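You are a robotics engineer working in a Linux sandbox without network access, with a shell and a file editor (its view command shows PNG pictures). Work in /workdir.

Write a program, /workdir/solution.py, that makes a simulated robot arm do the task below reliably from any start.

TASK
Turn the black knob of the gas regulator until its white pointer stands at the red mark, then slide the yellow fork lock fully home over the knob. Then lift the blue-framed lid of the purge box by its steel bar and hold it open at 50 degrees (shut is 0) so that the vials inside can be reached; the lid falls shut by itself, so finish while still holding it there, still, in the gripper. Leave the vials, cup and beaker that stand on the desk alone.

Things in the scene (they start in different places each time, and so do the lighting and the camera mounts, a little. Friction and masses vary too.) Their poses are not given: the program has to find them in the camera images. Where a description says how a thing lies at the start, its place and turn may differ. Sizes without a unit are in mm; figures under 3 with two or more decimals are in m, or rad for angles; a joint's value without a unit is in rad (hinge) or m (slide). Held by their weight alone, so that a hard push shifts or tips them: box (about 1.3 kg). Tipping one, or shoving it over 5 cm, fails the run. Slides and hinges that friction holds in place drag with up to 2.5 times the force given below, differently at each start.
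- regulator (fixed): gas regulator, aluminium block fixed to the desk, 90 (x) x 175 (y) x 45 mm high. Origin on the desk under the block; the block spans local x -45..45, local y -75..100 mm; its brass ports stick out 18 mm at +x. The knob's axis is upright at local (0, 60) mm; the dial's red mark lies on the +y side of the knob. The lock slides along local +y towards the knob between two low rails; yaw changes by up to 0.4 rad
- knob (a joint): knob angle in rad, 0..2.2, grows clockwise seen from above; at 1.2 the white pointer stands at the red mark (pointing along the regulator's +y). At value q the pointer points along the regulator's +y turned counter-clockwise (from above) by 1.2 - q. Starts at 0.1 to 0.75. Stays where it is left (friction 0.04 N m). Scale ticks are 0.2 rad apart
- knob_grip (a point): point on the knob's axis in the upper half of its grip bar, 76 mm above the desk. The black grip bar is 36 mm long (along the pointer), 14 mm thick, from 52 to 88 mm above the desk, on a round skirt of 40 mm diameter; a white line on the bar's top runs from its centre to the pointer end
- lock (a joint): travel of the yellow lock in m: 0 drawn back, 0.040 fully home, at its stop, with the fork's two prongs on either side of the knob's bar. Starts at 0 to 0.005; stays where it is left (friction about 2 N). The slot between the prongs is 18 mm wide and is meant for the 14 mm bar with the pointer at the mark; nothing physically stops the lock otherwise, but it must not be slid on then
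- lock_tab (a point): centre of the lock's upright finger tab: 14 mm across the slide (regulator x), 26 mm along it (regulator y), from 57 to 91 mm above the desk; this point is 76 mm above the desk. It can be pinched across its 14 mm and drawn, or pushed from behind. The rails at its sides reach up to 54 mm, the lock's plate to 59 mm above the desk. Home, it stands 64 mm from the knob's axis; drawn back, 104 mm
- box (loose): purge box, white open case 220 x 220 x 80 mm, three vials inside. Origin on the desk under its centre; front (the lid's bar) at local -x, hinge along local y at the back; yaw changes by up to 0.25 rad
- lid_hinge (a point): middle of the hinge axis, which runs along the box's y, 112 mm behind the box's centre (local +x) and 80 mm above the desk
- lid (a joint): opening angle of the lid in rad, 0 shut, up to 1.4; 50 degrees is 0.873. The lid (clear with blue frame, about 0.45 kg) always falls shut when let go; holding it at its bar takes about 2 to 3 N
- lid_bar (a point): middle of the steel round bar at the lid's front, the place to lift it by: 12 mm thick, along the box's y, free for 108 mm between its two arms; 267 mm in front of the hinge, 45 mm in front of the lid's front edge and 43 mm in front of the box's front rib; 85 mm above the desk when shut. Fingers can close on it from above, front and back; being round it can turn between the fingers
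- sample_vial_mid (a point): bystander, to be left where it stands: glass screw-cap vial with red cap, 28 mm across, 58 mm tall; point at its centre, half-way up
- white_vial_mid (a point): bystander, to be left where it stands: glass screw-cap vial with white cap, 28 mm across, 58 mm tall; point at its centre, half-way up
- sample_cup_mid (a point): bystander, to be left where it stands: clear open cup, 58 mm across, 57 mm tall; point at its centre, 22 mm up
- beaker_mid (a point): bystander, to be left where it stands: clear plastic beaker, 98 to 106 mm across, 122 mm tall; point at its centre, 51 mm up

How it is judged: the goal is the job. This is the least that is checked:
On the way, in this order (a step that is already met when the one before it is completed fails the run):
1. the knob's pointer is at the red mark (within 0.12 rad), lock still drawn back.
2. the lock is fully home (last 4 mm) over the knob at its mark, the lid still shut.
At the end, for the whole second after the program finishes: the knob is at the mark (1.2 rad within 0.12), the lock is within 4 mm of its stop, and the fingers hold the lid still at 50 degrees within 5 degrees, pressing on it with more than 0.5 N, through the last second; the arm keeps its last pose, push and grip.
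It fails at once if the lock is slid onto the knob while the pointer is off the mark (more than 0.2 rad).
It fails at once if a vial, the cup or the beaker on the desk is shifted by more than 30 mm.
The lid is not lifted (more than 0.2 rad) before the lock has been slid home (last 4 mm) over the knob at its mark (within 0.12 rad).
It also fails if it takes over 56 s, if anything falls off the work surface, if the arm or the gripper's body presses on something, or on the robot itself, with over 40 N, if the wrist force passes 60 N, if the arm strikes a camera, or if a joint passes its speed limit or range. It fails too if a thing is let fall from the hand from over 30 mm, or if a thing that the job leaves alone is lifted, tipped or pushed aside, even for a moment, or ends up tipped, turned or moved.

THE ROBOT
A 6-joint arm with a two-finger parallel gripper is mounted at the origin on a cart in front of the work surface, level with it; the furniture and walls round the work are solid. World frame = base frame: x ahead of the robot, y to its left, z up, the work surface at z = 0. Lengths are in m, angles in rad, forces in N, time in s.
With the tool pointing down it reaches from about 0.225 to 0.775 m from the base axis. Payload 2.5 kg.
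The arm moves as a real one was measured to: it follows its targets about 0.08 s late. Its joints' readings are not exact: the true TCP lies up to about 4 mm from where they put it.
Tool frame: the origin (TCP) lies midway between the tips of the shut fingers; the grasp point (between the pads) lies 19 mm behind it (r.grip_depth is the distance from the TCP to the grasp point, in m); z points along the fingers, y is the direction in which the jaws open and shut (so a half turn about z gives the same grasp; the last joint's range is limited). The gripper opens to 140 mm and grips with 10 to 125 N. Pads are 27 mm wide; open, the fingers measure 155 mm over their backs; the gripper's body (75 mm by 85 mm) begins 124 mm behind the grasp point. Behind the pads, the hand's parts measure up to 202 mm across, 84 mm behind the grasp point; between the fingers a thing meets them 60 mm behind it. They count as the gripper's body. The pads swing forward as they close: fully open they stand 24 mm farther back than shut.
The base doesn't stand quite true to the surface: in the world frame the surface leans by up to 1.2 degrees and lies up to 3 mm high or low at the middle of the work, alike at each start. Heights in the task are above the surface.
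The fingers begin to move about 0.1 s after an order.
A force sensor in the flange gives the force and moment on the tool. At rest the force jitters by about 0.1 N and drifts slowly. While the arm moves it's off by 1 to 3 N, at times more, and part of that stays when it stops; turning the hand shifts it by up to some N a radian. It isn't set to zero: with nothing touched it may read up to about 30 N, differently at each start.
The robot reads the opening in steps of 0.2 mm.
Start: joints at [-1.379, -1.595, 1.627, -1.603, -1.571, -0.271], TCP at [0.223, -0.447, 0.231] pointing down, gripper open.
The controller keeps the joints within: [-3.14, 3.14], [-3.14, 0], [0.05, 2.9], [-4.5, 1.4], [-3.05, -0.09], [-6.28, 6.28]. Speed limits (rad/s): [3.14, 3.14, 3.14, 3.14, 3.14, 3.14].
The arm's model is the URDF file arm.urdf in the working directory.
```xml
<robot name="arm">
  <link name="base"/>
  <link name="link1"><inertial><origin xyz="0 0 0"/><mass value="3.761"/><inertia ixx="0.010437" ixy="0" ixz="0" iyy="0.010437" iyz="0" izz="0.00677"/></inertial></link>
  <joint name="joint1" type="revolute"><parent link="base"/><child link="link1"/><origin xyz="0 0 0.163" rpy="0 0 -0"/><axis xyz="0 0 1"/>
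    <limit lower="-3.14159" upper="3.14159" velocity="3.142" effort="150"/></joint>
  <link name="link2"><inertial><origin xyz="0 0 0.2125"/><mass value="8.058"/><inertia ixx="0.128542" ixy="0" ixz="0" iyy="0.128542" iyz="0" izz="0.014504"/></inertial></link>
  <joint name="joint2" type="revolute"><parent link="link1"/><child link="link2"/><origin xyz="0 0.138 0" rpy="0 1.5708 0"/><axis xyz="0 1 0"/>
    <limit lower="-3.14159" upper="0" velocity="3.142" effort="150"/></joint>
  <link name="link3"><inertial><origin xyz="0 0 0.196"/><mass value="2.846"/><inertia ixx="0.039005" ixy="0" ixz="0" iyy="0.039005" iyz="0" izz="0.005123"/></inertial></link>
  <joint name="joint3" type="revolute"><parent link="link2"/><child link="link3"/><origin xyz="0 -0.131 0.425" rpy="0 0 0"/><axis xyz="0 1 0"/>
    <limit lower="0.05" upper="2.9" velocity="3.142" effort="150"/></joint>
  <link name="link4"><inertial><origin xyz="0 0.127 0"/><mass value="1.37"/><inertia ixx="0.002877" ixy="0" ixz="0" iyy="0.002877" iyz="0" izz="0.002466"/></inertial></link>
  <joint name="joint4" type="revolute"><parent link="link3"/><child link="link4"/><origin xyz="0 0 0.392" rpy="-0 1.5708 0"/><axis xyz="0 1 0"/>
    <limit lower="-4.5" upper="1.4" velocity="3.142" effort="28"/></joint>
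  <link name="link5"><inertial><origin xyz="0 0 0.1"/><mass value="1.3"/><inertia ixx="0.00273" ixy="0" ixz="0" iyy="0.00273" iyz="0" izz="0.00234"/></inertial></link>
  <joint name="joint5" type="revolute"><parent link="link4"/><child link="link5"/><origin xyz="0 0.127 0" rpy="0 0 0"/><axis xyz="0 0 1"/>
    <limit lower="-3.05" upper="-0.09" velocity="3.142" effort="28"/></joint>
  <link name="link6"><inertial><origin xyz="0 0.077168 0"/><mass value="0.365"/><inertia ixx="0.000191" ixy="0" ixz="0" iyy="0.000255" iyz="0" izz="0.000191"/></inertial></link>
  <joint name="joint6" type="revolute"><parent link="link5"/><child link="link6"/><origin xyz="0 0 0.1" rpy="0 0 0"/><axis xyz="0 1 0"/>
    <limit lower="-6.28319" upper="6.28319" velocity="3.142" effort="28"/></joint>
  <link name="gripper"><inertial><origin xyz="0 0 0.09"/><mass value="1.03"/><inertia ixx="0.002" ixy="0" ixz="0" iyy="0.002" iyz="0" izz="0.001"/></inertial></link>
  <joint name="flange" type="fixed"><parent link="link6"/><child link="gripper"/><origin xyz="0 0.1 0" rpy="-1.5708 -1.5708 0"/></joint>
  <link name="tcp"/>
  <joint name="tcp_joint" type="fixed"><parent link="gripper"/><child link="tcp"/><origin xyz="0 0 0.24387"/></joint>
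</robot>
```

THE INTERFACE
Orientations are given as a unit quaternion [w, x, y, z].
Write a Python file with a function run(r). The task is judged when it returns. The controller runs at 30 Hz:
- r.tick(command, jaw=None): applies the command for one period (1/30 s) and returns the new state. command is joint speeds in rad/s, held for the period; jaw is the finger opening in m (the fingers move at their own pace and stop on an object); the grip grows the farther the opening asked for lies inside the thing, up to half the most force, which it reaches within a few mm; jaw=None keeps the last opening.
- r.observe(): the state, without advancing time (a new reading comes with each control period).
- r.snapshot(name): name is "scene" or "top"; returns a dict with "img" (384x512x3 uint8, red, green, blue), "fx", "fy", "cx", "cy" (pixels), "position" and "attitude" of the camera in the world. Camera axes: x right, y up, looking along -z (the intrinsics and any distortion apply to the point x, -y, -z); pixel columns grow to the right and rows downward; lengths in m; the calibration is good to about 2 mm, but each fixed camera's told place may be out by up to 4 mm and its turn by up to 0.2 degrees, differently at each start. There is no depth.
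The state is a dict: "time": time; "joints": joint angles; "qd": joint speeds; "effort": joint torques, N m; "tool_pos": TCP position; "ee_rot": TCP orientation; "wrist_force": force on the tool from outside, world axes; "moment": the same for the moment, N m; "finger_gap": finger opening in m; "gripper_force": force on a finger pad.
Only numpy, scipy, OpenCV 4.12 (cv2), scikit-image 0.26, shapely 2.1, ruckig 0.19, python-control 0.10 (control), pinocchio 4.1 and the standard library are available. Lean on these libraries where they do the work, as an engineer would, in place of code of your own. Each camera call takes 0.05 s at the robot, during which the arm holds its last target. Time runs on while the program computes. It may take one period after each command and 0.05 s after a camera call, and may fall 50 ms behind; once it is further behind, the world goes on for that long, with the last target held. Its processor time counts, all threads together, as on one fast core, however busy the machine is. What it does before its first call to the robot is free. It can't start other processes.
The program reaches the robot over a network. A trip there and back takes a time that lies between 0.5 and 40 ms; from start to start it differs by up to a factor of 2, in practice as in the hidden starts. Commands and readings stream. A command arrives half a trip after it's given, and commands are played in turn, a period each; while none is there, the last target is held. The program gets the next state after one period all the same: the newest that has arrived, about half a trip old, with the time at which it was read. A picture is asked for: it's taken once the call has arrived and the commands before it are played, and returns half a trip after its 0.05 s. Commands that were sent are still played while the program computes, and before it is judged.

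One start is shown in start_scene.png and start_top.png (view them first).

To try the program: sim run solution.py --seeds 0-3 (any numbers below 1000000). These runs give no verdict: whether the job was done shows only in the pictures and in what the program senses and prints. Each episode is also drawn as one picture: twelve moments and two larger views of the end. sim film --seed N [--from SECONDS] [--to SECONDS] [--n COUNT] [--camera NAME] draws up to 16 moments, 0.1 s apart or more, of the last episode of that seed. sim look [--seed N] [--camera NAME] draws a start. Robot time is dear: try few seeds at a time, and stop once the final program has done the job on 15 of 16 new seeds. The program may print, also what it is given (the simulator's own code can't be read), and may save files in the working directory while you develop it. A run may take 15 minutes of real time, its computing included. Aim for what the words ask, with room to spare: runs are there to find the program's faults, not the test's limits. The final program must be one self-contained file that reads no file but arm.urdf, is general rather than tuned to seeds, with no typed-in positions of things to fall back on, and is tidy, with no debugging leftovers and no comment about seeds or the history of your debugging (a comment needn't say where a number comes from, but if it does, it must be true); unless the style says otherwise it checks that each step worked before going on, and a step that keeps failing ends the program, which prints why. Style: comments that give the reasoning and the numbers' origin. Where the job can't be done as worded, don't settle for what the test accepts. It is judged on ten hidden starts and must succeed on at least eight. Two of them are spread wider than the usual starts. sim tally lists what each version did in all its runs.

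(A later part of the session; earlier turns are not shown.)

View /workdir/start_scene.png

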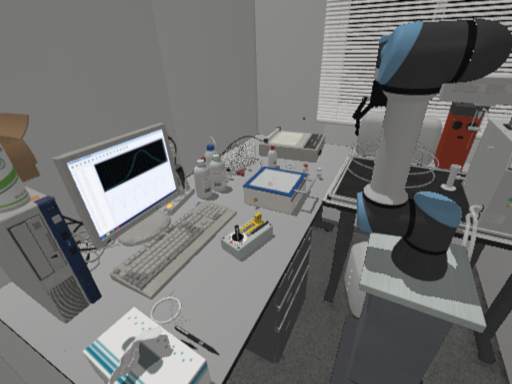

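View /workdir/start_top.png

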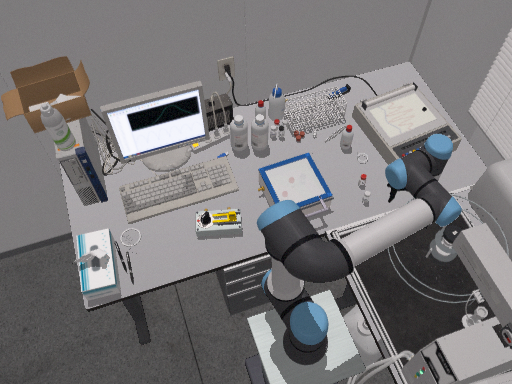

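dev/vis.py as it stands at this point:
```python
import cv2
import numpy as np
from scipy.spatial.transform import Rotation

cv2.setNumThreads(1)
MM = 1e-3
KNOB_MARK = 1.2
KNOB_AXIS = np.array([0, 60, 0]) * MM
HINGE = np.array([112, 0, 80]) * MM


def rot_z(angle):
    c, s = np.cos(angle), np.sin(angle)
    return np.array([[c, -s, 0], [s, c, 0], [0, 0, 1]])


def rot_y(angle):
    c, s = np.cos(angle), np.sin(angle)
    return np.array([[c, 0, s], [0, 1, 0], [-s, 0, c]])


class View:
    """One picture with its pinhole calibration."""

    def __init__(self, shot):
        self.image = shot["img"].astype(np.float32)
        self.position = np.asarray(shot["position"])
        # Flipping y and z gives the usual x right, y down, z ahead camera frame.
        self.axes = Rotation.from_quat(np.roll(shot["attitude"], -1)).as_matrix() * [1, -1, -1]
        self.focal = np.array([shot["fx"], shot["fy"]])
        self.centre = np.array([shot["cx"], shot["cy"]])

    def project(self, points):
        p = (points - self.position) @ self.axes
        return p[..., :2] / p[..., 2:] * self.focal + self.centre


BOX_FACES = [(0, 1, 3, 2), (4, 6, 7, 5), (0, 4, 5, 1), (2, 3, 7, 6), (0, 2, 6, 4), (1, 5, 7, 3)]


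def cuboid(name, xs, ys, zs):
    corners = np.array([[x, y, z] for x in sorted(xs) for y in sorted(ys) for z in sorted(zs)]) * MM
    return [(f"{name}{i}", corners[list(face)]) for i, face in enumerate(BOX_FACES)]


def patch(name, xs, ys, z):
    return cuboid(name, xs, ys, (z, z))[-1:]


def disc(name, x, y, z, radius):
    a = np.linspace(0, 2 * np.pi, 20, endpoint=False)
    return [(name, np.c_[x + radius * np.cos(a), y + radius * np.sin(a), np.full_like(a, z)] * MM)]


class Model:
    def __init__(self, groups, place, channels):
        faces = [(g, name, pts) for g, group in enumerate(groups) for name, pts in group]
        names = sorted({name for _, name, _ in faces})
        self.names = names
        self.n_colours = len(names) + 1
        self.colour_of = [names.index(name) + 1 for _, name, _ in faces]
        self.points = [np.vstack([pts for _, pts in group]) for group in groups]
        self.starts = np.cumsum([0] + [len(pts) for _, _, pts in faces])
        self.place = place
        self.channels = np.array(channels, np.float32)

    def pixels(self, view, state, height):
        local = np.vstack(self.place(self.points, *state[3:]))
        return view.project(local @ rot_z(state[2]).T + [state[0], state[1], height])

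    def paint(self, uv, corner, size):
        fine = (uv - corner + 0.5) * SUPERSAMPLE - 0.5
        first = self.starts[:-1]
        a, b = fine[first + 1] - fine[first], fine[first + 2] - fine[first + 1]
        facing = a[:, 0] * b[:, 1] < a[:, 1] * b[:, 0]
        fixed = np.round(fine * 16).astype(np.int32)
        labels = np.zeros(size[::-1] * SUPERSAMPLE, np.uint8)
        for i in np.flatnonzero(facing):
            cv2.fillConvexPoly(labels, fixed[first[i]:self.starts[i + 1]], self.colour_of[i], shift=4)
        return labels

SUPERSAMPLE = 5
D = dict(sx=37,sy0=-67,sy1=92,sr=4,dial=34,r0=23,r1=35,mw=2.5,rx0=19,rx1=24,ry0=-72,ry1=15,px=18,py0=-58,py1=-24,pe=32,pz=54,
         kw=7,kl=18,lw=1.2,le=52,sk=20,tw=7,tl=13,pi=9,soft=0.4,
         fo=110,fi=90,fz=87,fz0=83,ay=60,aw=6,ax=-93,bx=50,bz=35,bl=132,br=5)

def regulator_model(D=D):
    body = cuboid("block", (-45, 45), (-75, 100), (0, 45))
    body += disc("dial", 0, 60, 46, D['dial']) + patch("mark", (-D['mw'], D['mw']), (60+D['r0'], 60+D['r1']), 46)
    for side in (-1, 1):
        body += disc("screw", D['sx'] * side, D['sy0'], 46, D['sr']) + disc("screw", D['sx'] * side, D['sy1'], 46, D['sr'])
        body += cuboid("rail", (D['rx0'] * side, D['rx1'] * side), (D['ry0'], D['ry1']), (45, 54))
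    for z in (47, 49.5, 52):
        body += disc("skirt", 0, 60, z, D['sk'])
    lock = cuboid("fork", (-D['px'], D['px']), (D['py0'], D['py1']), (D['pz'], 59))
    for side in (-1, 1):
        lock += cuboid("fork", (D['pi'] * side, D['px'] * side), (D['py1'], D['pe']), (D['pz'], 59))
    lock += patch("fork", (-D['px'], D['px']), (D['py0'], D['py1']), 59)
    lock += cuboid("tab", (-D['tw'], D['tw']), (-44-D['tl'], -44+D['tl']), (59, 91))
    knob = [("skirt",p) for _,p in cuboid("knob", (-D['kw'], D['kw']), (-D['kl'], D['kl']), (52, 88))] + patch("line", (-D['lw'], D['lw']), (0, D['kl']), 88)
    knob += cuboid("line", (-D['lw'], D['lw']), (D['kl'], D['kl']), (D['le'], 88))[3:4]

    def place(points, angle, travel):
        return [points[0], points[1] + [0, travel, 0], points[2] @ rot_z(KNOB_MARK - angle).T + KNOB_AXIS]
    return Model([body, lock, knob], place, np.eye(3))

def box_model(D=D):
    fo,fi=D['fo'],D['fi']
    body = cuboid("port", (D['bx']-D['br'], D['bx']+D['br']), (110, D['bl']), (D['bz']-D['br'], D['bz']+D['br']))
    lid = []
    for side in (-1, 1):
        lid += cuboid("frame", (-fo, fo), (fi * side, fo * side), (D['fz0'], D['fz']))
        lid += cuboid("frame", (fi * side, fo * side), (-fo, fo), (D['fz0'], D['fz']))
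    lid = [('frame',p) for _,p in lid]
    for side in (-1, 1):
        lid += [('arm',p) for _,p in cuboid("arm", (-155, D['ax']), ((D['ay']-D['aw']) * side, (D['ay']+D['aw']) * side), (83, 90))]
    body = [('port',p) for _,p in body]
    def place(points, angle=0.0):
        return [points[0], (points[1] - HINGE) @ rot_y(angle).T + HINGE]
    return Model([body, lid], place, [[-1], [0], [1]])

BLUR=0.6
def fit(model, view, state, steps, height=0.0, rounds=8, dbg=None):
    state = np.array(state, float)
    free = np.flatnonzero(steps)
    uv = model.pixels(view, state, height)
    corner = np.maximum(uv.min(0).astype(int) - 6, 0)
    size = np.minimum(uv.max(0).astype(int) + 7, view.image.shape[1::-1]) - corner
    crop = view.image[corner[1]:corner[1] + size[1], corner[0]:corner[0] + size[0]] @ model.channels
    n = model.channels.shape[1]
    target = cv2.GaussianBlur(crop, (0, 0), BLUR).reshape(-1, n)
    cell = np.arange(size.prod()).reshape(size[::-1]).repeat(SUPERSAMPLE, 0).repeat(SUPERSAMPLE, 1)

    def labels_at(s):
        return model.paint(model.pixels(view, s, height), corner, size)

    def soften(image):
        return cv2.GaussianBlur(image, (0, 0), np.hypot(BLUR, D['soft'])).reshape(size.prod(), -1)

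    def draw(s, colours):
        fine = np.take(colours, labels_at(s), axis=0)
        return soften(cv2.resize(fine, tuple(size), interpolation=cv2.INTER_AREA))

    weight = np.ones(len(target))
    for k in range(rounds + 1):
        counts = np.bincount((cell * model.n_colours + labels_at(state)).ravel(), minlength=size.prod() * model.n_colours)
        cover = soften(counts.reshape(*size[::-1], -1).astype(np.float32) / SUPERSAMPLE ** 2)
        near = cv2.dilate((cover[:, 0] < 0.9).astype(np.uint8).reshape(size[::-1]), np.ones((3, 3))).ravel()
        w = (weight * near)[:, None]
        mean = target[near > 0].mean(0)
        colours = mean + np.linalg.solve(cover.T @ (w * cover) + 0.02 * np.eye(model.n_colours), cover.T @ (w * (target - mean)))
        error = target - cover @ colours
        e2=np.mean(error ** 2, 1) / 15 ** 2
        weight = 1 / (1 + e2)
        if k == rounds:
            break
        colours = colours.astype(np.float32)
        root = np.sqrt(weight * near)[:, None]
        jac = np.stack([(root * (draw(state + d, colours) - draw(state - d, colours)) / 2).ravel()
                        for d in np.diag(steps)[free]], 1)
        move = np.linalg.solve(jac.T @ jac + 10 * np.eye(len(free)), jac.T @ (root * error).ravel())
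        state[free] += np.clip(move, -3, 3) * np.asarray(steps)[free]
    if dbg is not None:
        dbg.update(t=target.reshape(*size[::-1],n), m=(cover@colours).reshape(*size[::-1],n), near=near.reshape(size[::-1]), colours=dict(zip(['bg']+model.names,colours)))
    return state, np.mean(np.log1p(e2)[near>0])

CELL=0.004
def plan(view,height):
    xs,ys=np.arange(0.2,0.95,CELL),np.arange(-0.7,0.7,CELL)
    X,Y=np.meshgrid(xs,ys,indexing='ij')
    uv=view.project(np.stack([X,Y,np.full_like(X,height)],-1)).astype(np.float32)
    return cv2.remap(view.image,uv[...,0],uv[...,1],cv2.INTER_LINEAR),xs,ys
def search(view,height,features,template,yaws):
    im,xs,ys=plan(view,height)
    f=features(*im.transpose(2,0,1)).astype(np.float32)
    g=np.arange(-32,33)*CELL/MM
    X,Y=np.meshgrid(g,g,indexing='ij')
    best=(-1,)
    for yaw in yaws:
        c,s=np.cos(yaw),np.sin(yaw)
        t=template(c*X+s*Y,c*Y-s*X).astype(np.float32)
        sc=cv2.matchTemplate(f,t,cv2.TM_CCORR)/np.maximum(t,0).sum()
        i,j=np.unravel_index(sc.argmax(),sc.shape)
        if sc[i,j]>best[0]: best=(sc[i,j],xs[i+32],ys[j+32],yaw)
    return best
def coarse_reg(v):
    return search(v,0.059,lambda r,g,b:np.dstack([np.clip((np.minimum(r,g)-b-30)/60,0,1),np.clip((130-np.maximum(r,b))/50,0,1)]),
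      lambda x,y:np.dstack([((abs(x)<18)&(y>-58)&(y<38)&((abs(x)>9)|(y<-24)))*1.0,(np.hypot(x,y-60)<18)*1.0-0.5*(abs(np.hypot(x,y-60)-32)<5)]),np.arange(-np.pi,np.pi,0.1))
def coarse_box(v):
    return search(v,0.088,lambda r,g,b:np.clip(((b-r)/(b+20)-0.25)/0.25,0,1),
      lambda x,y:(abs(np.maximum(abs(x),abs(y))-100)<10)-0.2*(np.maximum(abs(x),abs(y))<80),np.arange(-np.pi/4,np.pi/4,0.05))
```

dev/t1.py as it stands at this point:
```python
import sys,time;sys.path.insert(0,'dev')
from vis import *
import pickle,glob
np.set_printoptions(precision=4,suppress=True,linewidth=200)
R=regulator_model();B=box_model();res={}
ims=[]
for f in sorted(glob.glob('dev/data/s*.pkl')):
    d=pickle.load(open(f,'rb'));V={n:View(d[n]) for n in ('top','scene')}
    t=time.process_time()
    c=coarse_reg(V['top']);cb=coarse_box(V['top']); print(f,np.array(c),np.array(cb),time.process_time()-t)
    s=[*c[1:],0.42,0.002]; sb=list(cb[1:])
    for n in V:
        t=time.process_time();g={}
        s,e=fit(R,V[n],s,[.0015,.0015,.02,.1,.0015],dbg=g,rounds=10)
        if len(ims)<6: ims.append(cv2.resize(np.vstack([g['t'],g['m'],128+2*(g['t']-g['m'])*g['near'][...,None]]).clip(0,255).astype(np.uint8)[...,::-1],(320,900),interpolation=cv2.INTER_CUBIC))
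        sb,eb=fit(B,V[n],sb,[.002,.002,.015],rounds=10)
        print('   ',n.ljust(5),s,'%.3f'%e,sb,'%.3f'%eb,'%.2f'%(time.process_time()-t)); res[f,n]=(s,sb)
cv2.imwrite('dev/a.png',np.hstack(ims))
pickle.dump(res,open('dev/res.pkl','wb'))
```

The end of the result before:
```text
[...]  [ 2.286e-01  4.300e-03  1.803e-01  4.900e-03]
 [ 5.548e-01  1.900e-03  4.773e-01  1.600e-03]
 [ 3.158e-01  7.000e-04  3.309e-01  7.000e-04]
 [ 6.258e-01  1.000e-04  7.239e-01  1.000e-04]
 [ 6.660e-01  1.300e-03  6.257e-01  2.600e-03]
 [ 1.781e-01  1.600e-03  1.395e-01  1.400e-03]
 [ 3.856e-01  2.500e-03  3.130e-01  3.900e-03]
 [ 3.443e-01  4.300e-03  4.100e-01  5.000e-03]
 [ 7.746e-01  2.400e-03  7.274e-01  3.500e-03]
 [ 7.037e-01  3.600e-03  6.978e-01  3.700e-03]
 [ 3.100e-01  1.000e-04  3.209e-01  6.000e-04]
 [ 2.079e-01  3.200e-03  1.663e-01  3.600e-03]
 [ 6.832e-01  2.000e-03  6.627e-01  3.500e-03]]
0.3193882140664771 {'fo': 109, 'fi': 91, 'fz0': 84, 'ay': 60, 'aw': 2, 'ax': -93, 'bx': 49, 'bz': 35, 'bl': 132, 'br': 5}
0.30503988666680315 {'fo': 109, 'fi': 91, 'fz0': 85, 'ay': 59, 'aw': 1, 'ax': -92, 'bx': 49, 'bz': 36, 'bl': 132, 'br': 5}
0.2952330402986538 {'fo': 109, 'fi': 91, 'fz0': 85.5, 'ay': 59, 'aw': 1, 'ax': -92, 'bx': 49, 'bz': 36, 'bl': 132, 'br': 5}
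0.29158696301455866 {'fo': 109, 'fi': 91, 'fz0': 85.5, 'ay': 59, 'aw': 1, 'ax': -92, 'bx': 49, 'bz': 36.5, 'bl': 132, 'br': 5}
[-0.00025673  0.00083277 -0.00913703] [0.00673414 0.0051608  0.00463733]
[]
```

```bash
cd /workdir; cat > solution.py <<'E'
"""Set the gas regulator's knob, slide its lock home, and hold the purge box's lid open.

Both things are found by drawing a small solid model of each and fitting it to the
two pictures. That gives turns to about 0.01 rad, but places only to some
millimetres, because the cameras' mounts and the arm's joint readings are that far
out. So every grasp closes slowly while the hand gives way to the wrist force, and
the motion that follows is laid out from where the hand has come to rest.

The tool points down throughout. A pose is (x, y, z, heading): the TCP, and the
direction in which the jaws open.
"""
import cv2
import numpy as np
import pinocchio as pin
from ruckig import InputParameter, Ruckig, Trajectory
from scipy.spatial.transform import Rotation

cv2.setNumThreads(1)  # all threads' time counts, so more of them gain nothing

MM = 1e-3
DT = 1 / 30
UP = np.array([0.0, 0.0, 1.0])
ATTEMPTS = 2

# From the task's description, in each thing's own frame.
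KNOB_MARK = 1.2
KNOB_AXIS = np.array([0, 60, 0]) * MM
KNOB_THICKNESS = TAB_THICKNESS = 14 * MM
TAB_DRAWN_BACK = np.array([0, 60 - 104, 0]) * MM
LOCK_HOME = 40 * MM
HINGE = np.array([112, 0, 80]) * MM
BAR_SHUT = np.array([112 - 267, 0, 85]) * MM
BAR_THICKNESS = 12 * MM
LID_GOAL = np.radians(50)


class StepFailed(Exception):
    """A step's check did not pass; the message says why."""


def rot_z(angle):
    return Rotation.from_rotvec([0, 0, angle]).as_matrix()


def rot_y(angle):
    return Rotation.from_rotvec([0, angle, 0]).as_matrix()


# ------------------------------------------------------------------------ seeing

class View:
    """One picture with its pinhole calibration."""

    def __init__(self, shot):
        self.image = shot["img"].astype(np.float32)
        self.position = np.asarray(shot["position"])
        # Flipping y and z gives the usual camera frame: x right, y down, z ahead.
        self.axes = Rotation.from_quat(np.roll(shot["attitude"], -1)).as_matrix() * [1, -1, -1]
        self.focal = np.array([shot["fx"], shot["fy"]])
        self.centre = np.array([shot["cx"], shot["cy"]])

    def project(self, points):
        p = (points - self.position) @ self.axes
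        return p[..., :2] / p[..., 2:] * self.focal + self.centre


def cuboid(name, xs, ys, zs, shaded=False):
    """Faces as (colour name, corners), counter-clockwise from outside; sizes in mm."""
    corners = np.array([[x, y, z] for x in sorted(xs) for y in sorted(ys) for z in sorted(zs)]) * MM
    faces = [[0, 1, 3, 2], [4, 6, 7, 5], [0, 4, 5, 1], [2, 3, 7, 6], [0, 2, 6, 4], [1, 5, 7, 3]]
    return [(f"{name}{i}" if shaded else name, corners[face]) for i, face in enumerate(faces)]


def disc(name, x, y, z, radius):
    a = np.linspace(0, 2 * np.pi, 20, endpoint=False)
    return [(name, np.c_[x + radius * np.cos(a), y + radius * np.sin(a), np.full_like(a, z)] * MM)]


class Model:
    """A thing as groups of flat faces, painted in the order given (low before high).

    Its state is (x, y, yaw, joint values...). `articulate` moves the groups' corners
    to the joint values, `channels` maps RGB to what is compared, and `steps` holds
    for each state entry a change that moves the picture by about half a pixel.
    """

    SUPERSAMPLE = 5
    BLUR = 0.6        # px, put on picture and drawing alike to smooth the pixel stairs
    LENS_BLUR = 0.4   # px, the pictures' own softness
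    OUTLIER = 15      # grey levels; larger errors (shadows, the arm) lose their weight

    def __init__(self, groups, articulate, channels, steps):
        faces = [face for group in groups for face in group]
        names = ["background"] + sorted({name for name, _ in faces})
        self.n_colours = len(names)
        self.colour_of = [names.index(name) for name, _ in faces]
        self.starts = np.cumsum([0] + [len(corners) for _, corners in faces])
        self.corners = [np.vstack([corners for _, corners in group]) for group in groups]
        self.articulate = articulate
        self.channels = np.array(channels, np.float32)
        self.steps = np.array(steps)

    def pixels(self, view, state):
        local = np.vstack(self.articulate(*self.corners, *state[3:]))
        return view.project(local @ rot_z(state[2]).T + [state[0], state[1], 0])

    def paint(self, view, state, origin, size):
        """Supersampled picture of colour numbers for the window at `origin`."""
        fine = (self.pixels(view, state) - origin + 0.5) * self.SUPERSAMPLE - 0.5
        first = self.starts[:-1]
        a, b = fine[first + 1] - fine[first], fine[first + 2] - fine[first + 1]
        fixed_point = np.round(fine * 16).astype(np.int32)
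        labels = np.zeros(size[::-1] * self.SUPERSAMPLE, np.uint8)
        for i in np.flatnonzero(a[:, 0] * b[:, 1] < a[:, 1] * b[:, 0]):  # faces turned to the camera
            cv2.fillConvexPoly(labels, fixed_point[first[i]:self.starts[i + 1]], self.colour_of[i], shift=4)
        return labels

    def fit(self, view, state, free=slice(None), rounds=10):
        """Refine the `free` entries of `state` on one picture; returns (state, misfit).

        Reweighted Gauss-Newton. The faces' colours are solved for in every round,
        so the lighting need not be known.
        """
        state = np.array(state, float)
        uv = self.pixels(view, state)
        origin = np.maximum(uv.min(0).astype(int) - 6, 0)
        size = np.minimum(uv.max(0).astype(int) + 7, view.image.shape[1::-1]) - origin
        count = size.prod()
        crop = view.image[origin[1]:origin[1] + size[1], origin[0]:origin[0] + size[0]]
        target = cv2.GaussianBlur(crop @ self.channels, (0, 0), self.BLUR).reshape(count, -1)
        pixel_of = np.arange(count).reshape(size[::-1]).repeat(self.SUPERSAMPLE, 0).repeat(self.SUPERSAMPLE, 1)
        steps = np.diag(self.steps)[free]

        def soften(image):
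            return cv2.GaussianBlur(image, (0, 0), np.hypot(self.BLUR, self.LENS_BLUR)).reshape(count, -1)

        def draw(at, colours):
            fine = np.take(colours.astype(np.float32), self.paint(view, at, origin, size), axis=0)
            return soften(cv2.resize(fine, tuple(size), interpolation=cv2.INTER_AREA))

        weight = np.ones((count, 1))
        for _ in range(rounds):
            cover = np.bincount((pixel_of * self.n_colours + self.paint(view, state, origin, size)).ravel(),
                                minlength=count * self.n_colours)
            cover = soften(cover.reshape(*size[::-1], -1).astype(np.float32) / self.SUPERSAMPLE ** 2)
            # Only the thing and a rim round it count: farther out the desk is cluttered.
            near = cv2.dilate(np.uint8(cover[:, 0] < 0.9).reshape(size[::-1]), np.ones((3, 3))).reshape(-1, 1)
            weighted = cover * weight * near
            # The small ridge terms keep hidden faces and unseen joints determinate.
            colours = np.linalg.solve(weighted.T @ cover + 0.002 * np.eye(self.n_colours), weighted.T @ target)
            error = target - cover @ colours
            weight = 1 / (1 + np.mean(error ** 2, 1, keepdims=True) / self.OUTLIER ** 2)
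            root = np.sqrt(weight * near)
            slope = np.stack([(root * (draw(state + d, colours) - draw(state - d, colours))).ravel() / 2
                              for d in steps], 1)
            move = np.linalg.solve(slope.T @ slope + 10 * np.eye(len(steps)), slope.T @ (root * error).ravel())
            state += np.clip(move, -3, 3) @ steps
        return state, -np.log(weight[near > 0]).mean()


def regulator_model():
    """Sizes the task leaves out were measured in the pictures. Knob and tab are drawn
    1 mm inside their true outlines, which is how they show there."""
    body = cuboid("block", (-45, 45), (-75, 100), (0, 45), shaded=True)
    body += disc("dial", 0, 60, 46, 34) + cuboid("mark", (-4, 4), (83, 94), (46, 46))
    lock = cuboid("fork", (-18, 18), (-58, -24), (52, 59), shaded=True)
    for side in (-1, 1):
        body += disc("screw", 37 * side, -68, 46, 4) + disc("screw", 37 * side, 92, 46, 4)
        body += cuboid("rail", (20 * side, 23 * side), (-73, 15), (45, 54), shaded=True)
        lock += cuboid("fork", (9 * side, 18 * side), (-24, 32), (52, 59), shaded=True)
    for z in (47, 49.5, 52):
        body += disc("black", 0, 60, z, 19)
    lock += cuboid("tab", (-6, 6), (-56, -32), (59, 91), shaded=True)
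    knob = cuboid("black", (-6, 6), (-17, 17), (52, 88))
    knob += cuboid("line", (-1.2, 1.2), (0, 17), (88, 88)) + cuboid("stripe", (-1.2, 1.2), (17, 17), (52, 88))[3:4]

    def articulate(body, lock, knob, angle, travel):
        return body, lock + [0, travel, 0], knob @ rot_z(KNOB_MARK - angle).T + KNOB_AXIS

    return Model([body, lock, knob], articulate, np.eye(3), [1.5 * MM, 1.5 * MM, 0.02, 0.1, 1.5 * MM])


def box_model():
    """The lid's blue frame as measured in the pictures. It is compared in blue minus
    red, in which the white case, the desk and all shadows vanish alike."""
    frame = []
    for side in (-1, 1):
        frame += cuboid("frame", (-109, 109), (91 * side, 109 * side), (85, 87))
        frame += cuboid("frame", (91 * side, 109 * side), (-109, 109), (85, 87))

    def articulate(frame, angle):
        return [(frame - HINGE) @ rot_y(angle).T + HINGE]

    return Model([frame], articulate, [[-1], [0], [1]], [2 * MM, 2 * MM, 0.015, 0.015])


REGULATOR, BOX = regulator_model(), box_model()


def search(view, height, features, template, yaws):
    """Rough (x, y, yaw) of a flat pattern at `height`, anywhere in reach ahead of the robot.

    `features` maps red, green, blue to layers of 0..1; `template` maps the thing's
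    own x, y in mm to those layers' weights. Also returns the share of it that was seen.
    """
    cell, half = 4 * MM, 32  # about one pixel; the template spans the 220 mm lid
    xs, ys = np.arange(0.15, 0.95, cell), np.arange(-0.7, 0.7, cell)
    uv = view.project(np.stack(np.meshgrid(xs, ys, [height], indexing="ij"), -1)[:, :, 0]).astype(np.float32)
    plan = cv2.remap(view.image, uv[..., 0], uv[..., 1], cv2.INTER_LINEAR)
    layers = np.clip(features(*plan.transpose(2, 0, 1)), 0, 1).astype(np.float32)
    dx, dy = np.mgrid[-half:half + 1, -half:half + 1] * cell / MM
    found = []
    for yaw in yaws:
        c, s = np.cos(yaw), np.sin(yaw)
        weights = template(c * dx + s * dy, c * dy - s * dx).astype(np.float32)
        score = cv2.matchTemplate(layers, weights, cv2.TM_CCORR) / np.maximum(weights, 0).sum()
        i, j = np.unravel_index(score.argmax(), score.shape)
        found.append((score[i, j], xs[i + half], ys[j + half], yaw))
    seen, *pose = max(found)
    return pose, seen


class Thing:
    """A model's place in the world, from its fits in the top and the scene picture."""

    def __init__(self, name, model, views, guess, free, anchor):
        top, misfit_top = model.fit(views["top"], guess, free)
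        self.scene_state, misfit_scene = model.fit(views["scene"], top, free)
        scene = self.scene_state
        print(f"{name}: top {np.round(top, 4)} {misfit_top:.2f}, scene {np.round(scene, 4)} {misfit_scene:.2f}")
        # The mounts' errors explain differences up to about half of these.
        if np.linalg.norm(top[:2] - scene[:2]) > 35 * MM or abs(top[2] - scene[2]) > 0.06:
            raise StepFailed(f"the two cameras disagree about where the {name} is")
        self.model = model
        self.yaw = (2 * top[2] + scene[2]) / 3  # the desk's lean skews the slanting view more
        self.joints = (top[3:] + scene[3:]) / 2

        # Each fit took the desk to be at z = 0, so it fixes only a sight line through
        # the anchor. Cross the lines, each weighted by its camera's error (2.5 mm and
        # 0.12 degrees, the spread of the stated bounds), with the desk at 0 +- 5 mm.
        information = np.outer(UP, UP) / (5 * MM) ** 2
        pull = information @ anchor
        for view, state in ((views["top"], top), (views["scene"], scene)):
            point = rot_z(state[2]) @ anchor + [state[0], state[1], 0]
            ray = point - view.position
            across = np.eye(3) - np.outer(ray, ray) / (ray @ ray)
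            across /= (2.5 * MM) ** 2 + np.radians(0.12) ** 2 * (ray @ ray)
            information = information + across
            pull = pull + across @ point
        self.origin = np.linalg.solve(information, pull) - rot_z(self.yaw) @ anchor
        print(f"{name} at {np.round(self.origin, 4)}, yaw {self.yaw:.3f}, joints {np.round(self.joints, 3)}")

    def world(self, local):
        return self.origin + rot_z(self.yaw) @ local

    def look_again(self, robot, expected, free):
        """Joint values in a new scene picture, the view that the arm leaves clear."""
        state, _ = self.model.fit(View(robot.snapshot("scene")), [*self.scene_state[:3], *expected], free)
        print("look", np.round(state - [*self.scene_state[:3], *[0] * len(expected)], 4), _)
        return state[3:]


def find_regulator(views):
    def yellow_and_black(r, g, b):
        return np.dstack([(np.minimum(r, g) - b - 30) / 60, (130 - np.maximum(r, b)) / 50])

    def fork_and_knob(x, y):
        fork = (abs(x) < 18) & (-58 < y) & (y < 36) & ((abs(x) > 9) | (y < -24))
        radius = np.hypot(x, y - 60)
        return np.dstack([fork, (radius < 18) - 0.5 * (abs(radius - 32) < 5)])  # black, in a light dial

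    pose, seen = search(views["top"], 59 * MM, yellow_and_black, fork_and_knob, np.arange(-np.pi, np.pi, 0.1))
    if seen < 0.5:
        raise StepFailed("the regulator is not to be seen")
    # The joints' fit begins in the middle of their starting ranges.
    return Thing("regulator", REGULATOR, views, [*pose, 0.42, 2.5 * MM], slice(None), np.array([0, 15, 55]) * MM)


def find_box(views):
    def blue(r, g, b):
        return ((b - r) / (b + 20) - 0.25) / 0.25

    def square_frame(x, y):
        reach = np.maximum(abs(x), abs(y))
        return (abs(reach - 100) < 10) - 0.2 * (reach < 80)

    pose, seen = search(views["top"], 87 * MM, blue, square_frame, np.arange(-np.pi / 4, np.pi / 4, 0.05))
    if seen < 0.45:
        raise StepFailed("the purge box is not to be seen")
    box = Thing("box", BOX, views, [*pose, 0], slice(3), np.array([0, 0, 87]) * MM)

    # The frame looks the same after a quarter turn. The brass port tells the sides
    # apart: it sticks out of the +y wall, 50 mm behind the middle and 35 mm up. The
    # scene camera sees that wall whenever the bar faces the robot's half of the desk.
    view, (x, y, yaw, _) = views["scene"], box.scene_state
    port = np.mgrid[42:59:4, 112:137:4, 27:44:4].reshape(3, -1).T * MM
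    brass = {}
    for turn in (-np.pi / 2, 0, np.pi / 2):
        u, v = np.round(view.project(port @ rot_z(yaw + turn).T + [x, y, 0])).astype(int).T
        red_over_blue = view.image[v, u, 0] - view.image[v, u, 2]
        brass[turn] = np.percentile(red_over_blue, 90) - np.median(view.image[..., 0] - view.image[..., 2])
    print("brass", np.round(list(brass.values())), "seen", seen)
    turn = max(brass, key=brass.get)
    if brass[turn] < 25:
        raise StepFailed("cannot tell which side of the purge box is its front")
    box.yaw += turn
    box.scene_state[2] += turn
    return box


# ------------------------------------------------------------------------ moving

def profile(start, goal, speed, acceleration):
    """Jerk-limited rest-to-rest motion, one row per control period."""
    n = len(start)
    request, trajectory = InputParameter(n), Trajectory(n)
    request.current_position, request.target_position = list(start), list(goal)
    request.max_velocity = [speed] * n
    request.max_acceleration = [acceleration] * n
    request.max_jerk = [6 * acceleration] * n
    Ruckig(n).calculate(request, trajectory)
    times = np.arange(1, np.ceil(trajectory.duration / DT) + 1) * DT
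    return np.array([trajectory.at_time(min(t, trajectory.duration))[0] for t in times]).reshape(-1, n)


def direction(heading):
    return np.array([np.cos(heading), np.sin(heading), 0.0])


class Arm:
    """Position control of the downward tool, with optional giving way to force."""

    GIVE = 0.5 * MM       # m/s per N
    GIVE_SPEED = 15 * MM  # m/s at most
    DEAD_BAND = 1.0       # N
    FORCE_LIMIT = 35      # N

    def __init__(self, robot):
        self.robot = robot
        self.model = pin.buildModelFromUrdf("arm.urdf")
        self.data = self.model.createData()
        self.tcp = self.model.getFrameId("tcp")
        self.state = robot.observe()
        self.target = np.array(self.state["joints"])
        tool = pin.updateFramePlacement(self.model, self.data, self.tcp) if False else None
        pin.framesForwardKinematics(self.model, self.data, self.target)
        tool = self.data.oMf[self.tcp]
        self.pose = np.r_[tool.translation, np.arctan2(tool.rotation[1, 1], tool.rotation[0, 1])]
        self.jaw = self.state["finger_gap"]
        self.force_zero = np.array(self.state["wrist_force"])

    @property
    def force(self):
        return self.state["wrist_force"] - self.force_zero

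    def solve(self, pose):
        """Joint angles for a pose, by Newton's method from the present target."""
        jaws = direction(pose[3])
        goal = pin.SE3(np.c_[np.cross(jaws, -UP), jaws, -UP], pose[:3])
        q = self.target.copy()
        for _ in range(60):
            jacobian = pin.computeFrameJacobian(self.model, self.data, q, self.tcp)
            error = pin.log6(pin.updateFramePlacement(self.model, self.data, self.tcp).actInv(goal)).vector
            if np.linalg.norm(error) < 1e-6:
                if np.all(q > self.model.lowerPositionLimit) and np.all(q < self.model.upperPositionLimit):
                    return q
                break
            step = np.linalg.solve(jacobian, error)
            q += step * min(1, 0.2 / abs(step).max())  # short steps stay in this arm posture
        raise StepFailed(f"{np.round(pose[:3], 3)} is out of reach")

    def send(self, joints):
        self.state = self.robot.tick((joints - self.target) / DT, self.jaw)
        self.target = joints

    def step(self, change=0, give=()):
        """One period: move by `change` and give way along the unit vectors in `give`."""
        self.pose = self.pose + change
        for axis in give:
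            push = self.force @ axis
            push -= np.clip(push, -self.DEAD_BAND, self.DEAD_BAND)
            self.pose[:3] += axis * np.clip(self.GIVE * push, -self.GIVE_SPEED, self.GIVE_SPEED) * DT
        self.send(self.solve(self.pose))

    def wait(self, seconds, give=()):
        for _ in range(round(seconds / DT)):
            self.step(give=give)

    def tare(self):
        """Zero the force at rest: its offset changes with every move."""
        self.wait(0.25)
        readings = []
        for _ in range(5):
            self.step()
            readings.append(self.state["wrist_force"])
        self.force_zero = np.mean(readings, 0)

    def check_force(self, doing, limit=FORCE_LIMIT):
        if np.linalg.norm(self.force) > limit:
            raise StepFailed(f"met {np.linalg.norm(self.force):.0f} N while {doing}")

    def travel(self, point, heading):
        """Free move in joint space, taking the nearer of the two equal grasp headings."""
        # Joint 1 carries the hand round with it, so compare with the heading it will give.
        swing = np.arctan2(point[1], point[0]) - np.arctan2(self.pose[1], self.pose[0])
        heading += np.pi * np.round((self.pose[3] + swing - heading) / np.pi)
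        pose = np.r_[point, heading]
        for joints in profile(self.target, self.solve(pose), 1.2, 2.5):
            self.send(joints)
        self.pose = pose

    def move(self, shift, speed, watch=None):
        """Straight move by `shift`; `watch` is called every period."""
        length = np.linalg.norm(shift)
        for part in np.diff(profile([0], [length], speed, 0.5)[:, 0], prepend=0):
            self.step(np.r_[shift * part / length, 0])
            if watch:
                watch()


# ------------------------------------------------------------------------ the job

OPENING = 40 * MM
HOVER = 0.125


def grasp(arm, name, tips, heading, thickness, squeeze):
    """Come down with the fingertips to `tips` and pinch, centring on the thing by feel."""
    arm.jaw = OPENING
    arm.travel(tips + UP * 60 * MM, heading)
    arm.tare()
    arm.move(-UP * 60 * MM, 0.06, lambda: arm.check_force(f"coming down to the {name}", 10))
    arm.tare()
    across = [direction(heading)]
    while arm.jaw > thickness - squeeze:
        arm.jaw -= DT * 15 * MM / (1 + abs(arm.force @ across[0]) / 3)
        arm.step(give=across)
        arm.check_force(f"closing on the {name}")
    arm.wait(0.5, across)
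    print(name, "moved", np.round(rot_z(-heading) @ (arm.pose[:3] - tips) / MM, 1))
    check_hold(arm, name, thickness)


def check_hold(arm, name, thickness):
    gap, grip = arm.state["finger_gap"], arm.state["gripper_force"]
    print(f"  {name}: gap {gap / MM:.1f} grip {grip:.1f} force {np.round(arm.force, 1)} t {arm.state['time']:.1f}")
    if abs(gap - thickness) > 2.5 * MM or grip < 3:
        raise StepFailed(f"the {name} is not squarely in the fingers ({gap / MM:.1f} mm, {grip:.0f} N)")


def let_go(arm, rise=60 * MM):
    while arm.jaw < OPENING:
        arm.jaw = min(arm.jaw + 60 * MM * DT, OPENING)
        arm.step()
    arm.wait(0.2)
    arm.move(UP * rise, 0.2)


def turn_knob(arm, regulator):
    turn = KNOB_MARK - regulator.joints[0]
    grasp(arm, "knob", regulator.world(KNOB_AXIS + UP * 66 * MM), regulator.yaw + turn, KNOB_THICKNESS, 3 * MM)
    for part in np.diff(profile([0], [-turn], 0.4, 1.5)[:, 0], prepend=0):
        arm.step([0, 0, 0, part], np.eye(3)[:2])
        arm.check_force("turning the knob")
    arm.wait(0.5, np.eye(3)[:2])
    check_hold(arm, "knob", KNOB_THICKNESS)
    print("knob offset", np.round((arm.pose[:3] - regulator.world(KNOB_AXIS)) / MM, 1))
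    let_go(arm)
    arm.travel(regulator.world(TAB_DRAWN_BACK + UP * 0.15), regulator.yaw)
    regulator.joints = regulator.look_again(arm.robot, [KNOB_MARK, regulator.joints[1]], slice(3, None))


def slide_lock(arm, regulator):
    ahead = direction(regulator.yaw + np.pi / 2)
    travel = regulator.joints[1]
    grasp(arm, "lock's tab", regulator.world(TAB_DRAWN_BACK + UP * 69 * MM) + ahead * travel,
          regulator.yaw, TAB_THICKNESS, 3 * MM)
    give = [direction(regulator.yaw), UP]
    while -arm.force @ ahead < 12:
        step = (20 * MM if travel < LOCK_HOME - 6 * MM else 5 * MM) * DT
        arm.step(np.r_[ahead * step, 0], give)
        travel += step
        arm.check_force("sliding the lock")
        if travel > LOCK_HOME + 10 * MM:
            raise StepFailed("the lock's stop was not felt")
    print("lock stop at", travel)
    arm.wait(0.3, give)
    check_hold(arm, "tab", TAB_THICKNESS)
    let_go(arm, 0.12)
    regulator.joints = regulator.look_again(arm.robot, [KNOB_MARK, LOCK_HOME], slice(3, None))


def lift_lid(arm, box):
    grasp(arm, "lid's bar", box.world(BAR_SHUT) - UP * 25 * MM, box.yaw, BAR_THICKNESS, 2 * MM)

    def spoke(angle):
        return rot_z(box.yaw) @ rot_y(angle) @ (BAR_SHUT - HINGE)

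    last = 0
    for angle in profile([0], [LID_GOAL], 0.2, 0.4)[:, 0]:
        arm.step(np.r_[spoke(angle) - spoke(last), 0], [spoke(angle) / np.linalg.norm(spoke(angle))])
        arm.check_force("lifting the lid")
        last = angle
    arm.wait(0.5)
    check_hold(arm, "bar", BAR_THICKNESS)
    print(np.degrees(box.look_again(arm.robot, [LID_GOAL], [0, 1, 3])))
    print(np.degrees(box.look_again(arm.robot, [LID_GOAL], [3])))
    arm.wait(1.5)
    check_hold(arm, "bar", BAR_THICKNESS)
    print(np.degrees(box.look_again(arm.robot, [LID_GOAL], [3])))


def run(r):
    arm = Arm(r)
    try:
        views = {name: View(r.snapshot(name)) for name in ("top", "scene")}
        regulator, box = find_regulator(views), find_box(views)
        arm.jaw = OPENING
        arm.travel(regulator.world(KNOB_AXIS + UP * 0.22), regulator.yaw + 0.8)
        turn_knob(arm, regulator)
        slide_lock(arm, regulator)
        arm.travel(box.world(BAR_SHUT) + UP * 0.1, box.yaw)
        lift_lid(arm, box)
    except StepFailed as failure:
        print(f"Stopped: {failure}.")
E
cat > dev/wrap_tail.py <<'E'


_run = run
def run(r):
    import pickle, hashlib
    log=[];shots=[]
    class W:
        grip_depth=r.grip_depth
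        def observe(s): return r.observe()
        def snapshot(s,n):
            d=r.snapshot(n);shots.append((n,d));return d
        def tick(s,c,jaw=None):
            st=r.tick(c,jaw);log.append(dict(st,cmd=np.array(c),jaw=jaw));return st
    try: _run(W())
    finally:
        for n in ('top','scene'): shots.append((n,r.snapshot(n)))
        h=hashlib.md5(shots[0][1]['position'].tobytes()).hexdigest()[:6]
        print('LOG',h)
        pickle.dump((log,shots),open('dev/logs/%s.pkl'%h,'wb'))
E
mkdir -p dev/logs
cat > dev/go.sh <<'E'
cat solution.py dev/wrap_tail.py > dev/wrapped.py
sim run dev/wrapped.py --seeds $1 $2 | tee dev/last.log
python3 - <<'P'
import re,os
t=open('dev/last.log').read()
for s,h in re.findall(r'seed (\d+):.*?LOG (\w+)',t,re.S): os.rename('dev/logs/%s.pkl'%h,'dev/logs/s%s.pkl'%s)
P
E
cat > dev/t4.py <<'E'
import sys;sys.path.insert(0,'.')
from solution import *
import pickle,glob,time
for f in sorted(glob.glob('dev/data/s*.pkl')):
    d=pickle.load(open(f,'rb'));V={n:View(d[n]) for n in ('top','scene')}
    t=time.process_time();print(f);find_regulator(V);find_box(V);print(time.process_time()-t)
E
OMP_NUM_THREADS=1 OPENBLAS_NUM_THREADS=1 python3 dev/t4.py; python3 -c "import matplotlib"
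```

```text
dev/data/s00.pkl
regulator: top [ 5.059e-01  2.984e-01 -1.800e-01  2.865e-01 -5.000e-04] 0.36, scene [ 4.997e-01  2.948e-01 -1.857e-01  3.388e-01 -2.000e-04] 0.19
regulator at [0.5005 0.2965 0.0014], yaw -0.182, joints [ 0.313 -0.   ]
box: top [ 0.6319 -0.1843  0.1857  0.    ] 0.23, scene [ 0.6233 -0.1825  0.1851  0.    ] 0.23
box at [ 6.264e-01 -1.843e-01 -1.000e-04], yaw 0.186, joints [0.]
brass [-2. 88.  3.] seen 0.89255416
0.5556108550000001
dev/data/s01.pkl
regulator: top [0.5575 0.3063 0.0756 0.4933 0.0011] 0.46, scene [0.5616 0.3008 0.0843 0.5267 0.0018] 0.54
regulator at [0.5586 0.3041 0.0021], yaw 0.078, joints [0.51  0.001]
box: top [ 0.5739 -0.1915  0.325   0.    ] 0.41, scene [ 0.5784 -0.1928  0.3367  0.    ] 0.26
box at [ 5.767e-01 -1.916e-01  1.000e-04], yaw 0.329, joints [0.]
brass [ 3. 88.  3.] seen 0.86276776
0.546262941
dev/data/s02.pkl
regulator: top [ 0.498   0.2478 -0.2637  0.3534  0.0019] 0.47, scene [ 0.4897  0.2484 -0.2643  0.2926  0.0031] 0.29
regulator at [ 4.922e-01  2.476e-01 -1.000e-04], yaw -0.264, joints [0.323 0.002]
box: top [ 0.5499 -0.3342 -0.7592  0.    ] 0.19, scene [ 0.5408 -0.3198 -0.7426  0.    ] 0.24
box at [ 0.547  -0.3328 -0.0032], yaw -0.754, joints [0.]
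brass [ -3. 127.   3.] seen 0.85696316
0.5048664040000002
dev/data/s03.pkl
regulator: top [0.5451 0.2849 0.5104 0.2204 0.0043] 0.30, scene [0.5478 0.2834 0.5148 0.2081 0.0058] 0.32
regulator at [0.5465 0.2844 0.0006], yaw 0.512, joints [0.214 0.005]
box: top [ 0.5895 -0.2002 -0.5094  0.    ] 0.22, scene [ 0.5921 -0.201  -0.5014  0.    ] 0.18
box at [ 5.911e-01 -2.002e-01  1.000e-04], yaw -0.507, joints [0.]
brass [-5. 84.  5.] seen 0.90751624
0.49069078600000005
dev/data/s04.pkl
regulator: top [0.4508 0.2079 0.0046 0.5538 0.0018] 0.30, scene [0.4585 0.2031 0.0094 0.4967 0.0018] 0.26
regulator at [0.4553 0.2064 0.0015], yaw 0.006, joints [0.525 0.002]
box: top [ 0.576  -0.1793  0.1529  0.    ] 0.37, scene [ 0.5874 -0.1836  0.1687  0.    ] 0.21
box at [ 5.829e-01 -1.798e-01  5.000e-04], yaw 0.158, joints [0.]
brass [-5. 97.  3.] seen 0.8898939
0.5196323179999998
dev/data/s05.pkl
regulator: top [0.4766 0.2257 0.434  0.3149 0.0007] 0.35, scene [0.4835 0.2222 0.4435 0.2596 0.0015] 0.45
regulator at [0.4807 0.2247 0.0011], yaw 0.437, joints [0.287 0.001]
box: top [ 0.528  -0.1957  0.1517  0.    ] 0.62, scene [ 0.5377 -0.2009  0.1745  0.    ] 0.36
box at [ 0.5336 -0.1963  0.0008], yaw 0.159, joints [0.]
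brass [ -5. 117.   2.] seen 0.8105227
0.48755906799999993
dev/data/s06.pkl
regulator: top [ 5.415e-01  2.636e-01 -4.426e-01  6.443e-01 -2.000e-04] 0.30, scene [ 5.426e-01  2.595e-01 -4.467e-01  6.935e-01  4.000e-04] 0.29
regulator at [0.5411 0.2619 0.0015], yaw -0.444, joints [0.669 0.   ]
box: top [ 0.5634 -0.1109  0.432   0.    ] 0.47, scene [ 0.5639 -0.1154  0.437   0.    ] 0.25
box at [ 0.5625 -0.1116  0.0014], yaw 0.434, joints [0.]
brass [-2. 93.  3.] seen 0.7857156
0.5091789470000001
dev/data/s07.pkl
regulator: top [0.5464 0.1939 0.0039 0.7115 0.0012] 0.33, scene [0.5385 0.1899 0.0025 0.625  0.0027] 0.25
regulator at [0.5397 0.1919 0.0015], yaw 0.003, joints [0.668 0.002]
box: top [ 0.5819 -0.2696 -0.5923  0.    ] 0.23, scene [ 0.5726 -0.2671 -0.5782  0.    ] 0.22
box at [ 0.5761 -0.2694 -0.    ], yaw -0.588, joints [0.]
brass [ -2. 101.   2.] seen 0.90112084
0.5185699389999998
dev/data/s08.pkl
regulator: top [ 0.514   0.2005 -0.0455  0.1839  0.0013] 0.36, scene [ 0.5197  0.1973 -0.0421  0.1566  0.0019] 0.25
regulator at [0.5171 0.1997 0.0011], yaw -0.044, joints [0.17  0.002]
box: top [ 0.5735 -0.1503 -0.0714  0.    ] 0.50, scene [ 0.5809 -0.1549 -0.064   0.    ] 0.18
box at [ 0.5773 -0.1508  0.001 ], yaw -0.069, joints [0.]
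brass [-2. 95.  6.] seen 0.83526844
0.5013660980000001
dev/data/s09.pkl
regulator: top [ 0.5141  0.1167 -0.3418  0.3625  0.0024] 0.50, scene [ 0.5063  0.115  -0.3437  0.2914  0.0039] 0.44
regulator at [0.508  0.1158 0.001 ], yaw -0.342, joints [0.327 0.003]
box: top [ 0.5667 -0.3361  0.2273  0.    ] 0.29, scene [ 0.5581 -0.3308  0.2327  0.    ] 0.32
box at [ 0.5619 -0.3355 -0.0007], yaw 0.229, joints [0.]
brass [-17. 112.  -1.] seen 0.91678256
0.45592663600000005
dev/data/s10.pkl
regulator: top [0.4691 0.1432 0.5316 0.3587 0.0042] 0.30, scene [0.4698 0.1376 0.5443 0.4267 0.0056] 0.34
regulator at [0.4681 0.1415 0.0021], yaw 0.536, joints [0.393 0.005]
box: top [ 0.6093 -0.284  -0.1085  0.    ] 0.21, scene [ 0.6101 -0.2857 -0.1018  0.    ] 0.14
box at [ 6.094e-01 -2.841e-01  4.000e-04], yaw -0.106, joints [0.]
brass [-1. 88.  6.] seen 0.8835469
0.4933290589999997
dev/data/s11.pkl
regulator: top [ 0.466   0.1835 -0.287   0.7069  0.0028] 0.63, scene [ 0.4702  0.1789 -0.2947  0.5536  0.0052] 0.45
regulator at [0.4679 0.1821 0.0016], yaw -0.290, joints [0.63  0.004]
box: top [ 0.5496 -0.2989 -0.1013  0.    ] 0.21, scene [ 0.5553 -0.2992 -0.0917  0.    ] 0.21
box at [ 5.535e-01 -2.990e-01 -4.000e-04], yaw -0.098, joints [0.]
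brass [-2. 76.  5.] seen 0.88182104
0.48943533600000055
dev/data/s12.pkl
regulator: top [ 0.5526  0.1884 -0.2871  0.7159  0.0034] 0.32, scene [ 0.5518  0.1833 -0.2805  0.6716  0.0039] 0.27
regulator at [0.5505 0.1865 0.0019], yaw -0.285, joints [0.694 0.004]
box: top [ 0.5751 -0.2161 -0.0849  0.    ] 0.27, scene [ 0.5756 -0.2221 -0.0803  0.    ] 0.14
box at [ 0.5738 -0.2167  0.0017], yaw -0.083, joints [0.]
brass [-8. 96.  2.] seen 0.91910887
0.4964313019999995
dev/data/s13.pkl
regulator: top [5.398e-01 1.440e-01 2.742e-01 3.036e-01 1.000e-04] 0.27, scene [0.5344 0.14   0.2781 0.3641 0.0014] 0.29
regulator at [0.5347 0.1425 0.0017], yaw 0.276, joints [0.334 0.001]
box: top [ 0.5953 -0.2595  0.4345  0.    ] 0.21, scene [ 0.5902 -0.2619  0.4378  0.    ] 0.27
box at [ 0.591  -0.2597  0.0011], yaw 0.436, joints [0.]
brass [-2. 98.  6.] seen 0.87085485
0.4934150859999997
dev/data/s14.pkl
regulator: top [ 0.5333  0.2689 -0.1757  0.2255  0.0033] 0.33, scene [ 0.536   0.2608 -0.1803  0.2178  0.0041] 0.29
regulator at [0.5328 0.2657 0.0031], yaw -0.177, joints [0.222 0.004]
box: top [ 0.5958 -0.1078  0.6631  0.    ] 0.53, scene [ 0.5981 -0.114   0.674   0.    ] 0.23
box at [ 0.5955 -0.1087  0.0018], yaw 0.667, joints [0.]
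brass [ 1. 82.  5.] seen 0.8764167
0.497001182
dev/data/s15.pkl
regulator: top [0.5393 0.2604 0.435  0.6729 0.002 ] 0.34, scene [0.5386 0.2521 0.4346 0.9854 0.0039] 0.45
regulator at [0.5362 0.257  0.0031], yaw 0.435, joints [0.829 0.003]
box: top [ 0.572  -0.1278  0.6972  0.    ] 0.52, scene [ 0.5701 -0.133   0.7102  0.    ] 0.33
box at [ 0.5691 -0.1285  0.0017], yaw 0.702, joints [0.]
brass [  3. 121.   6.] seen 0.7678567
0.49989776500000005
```

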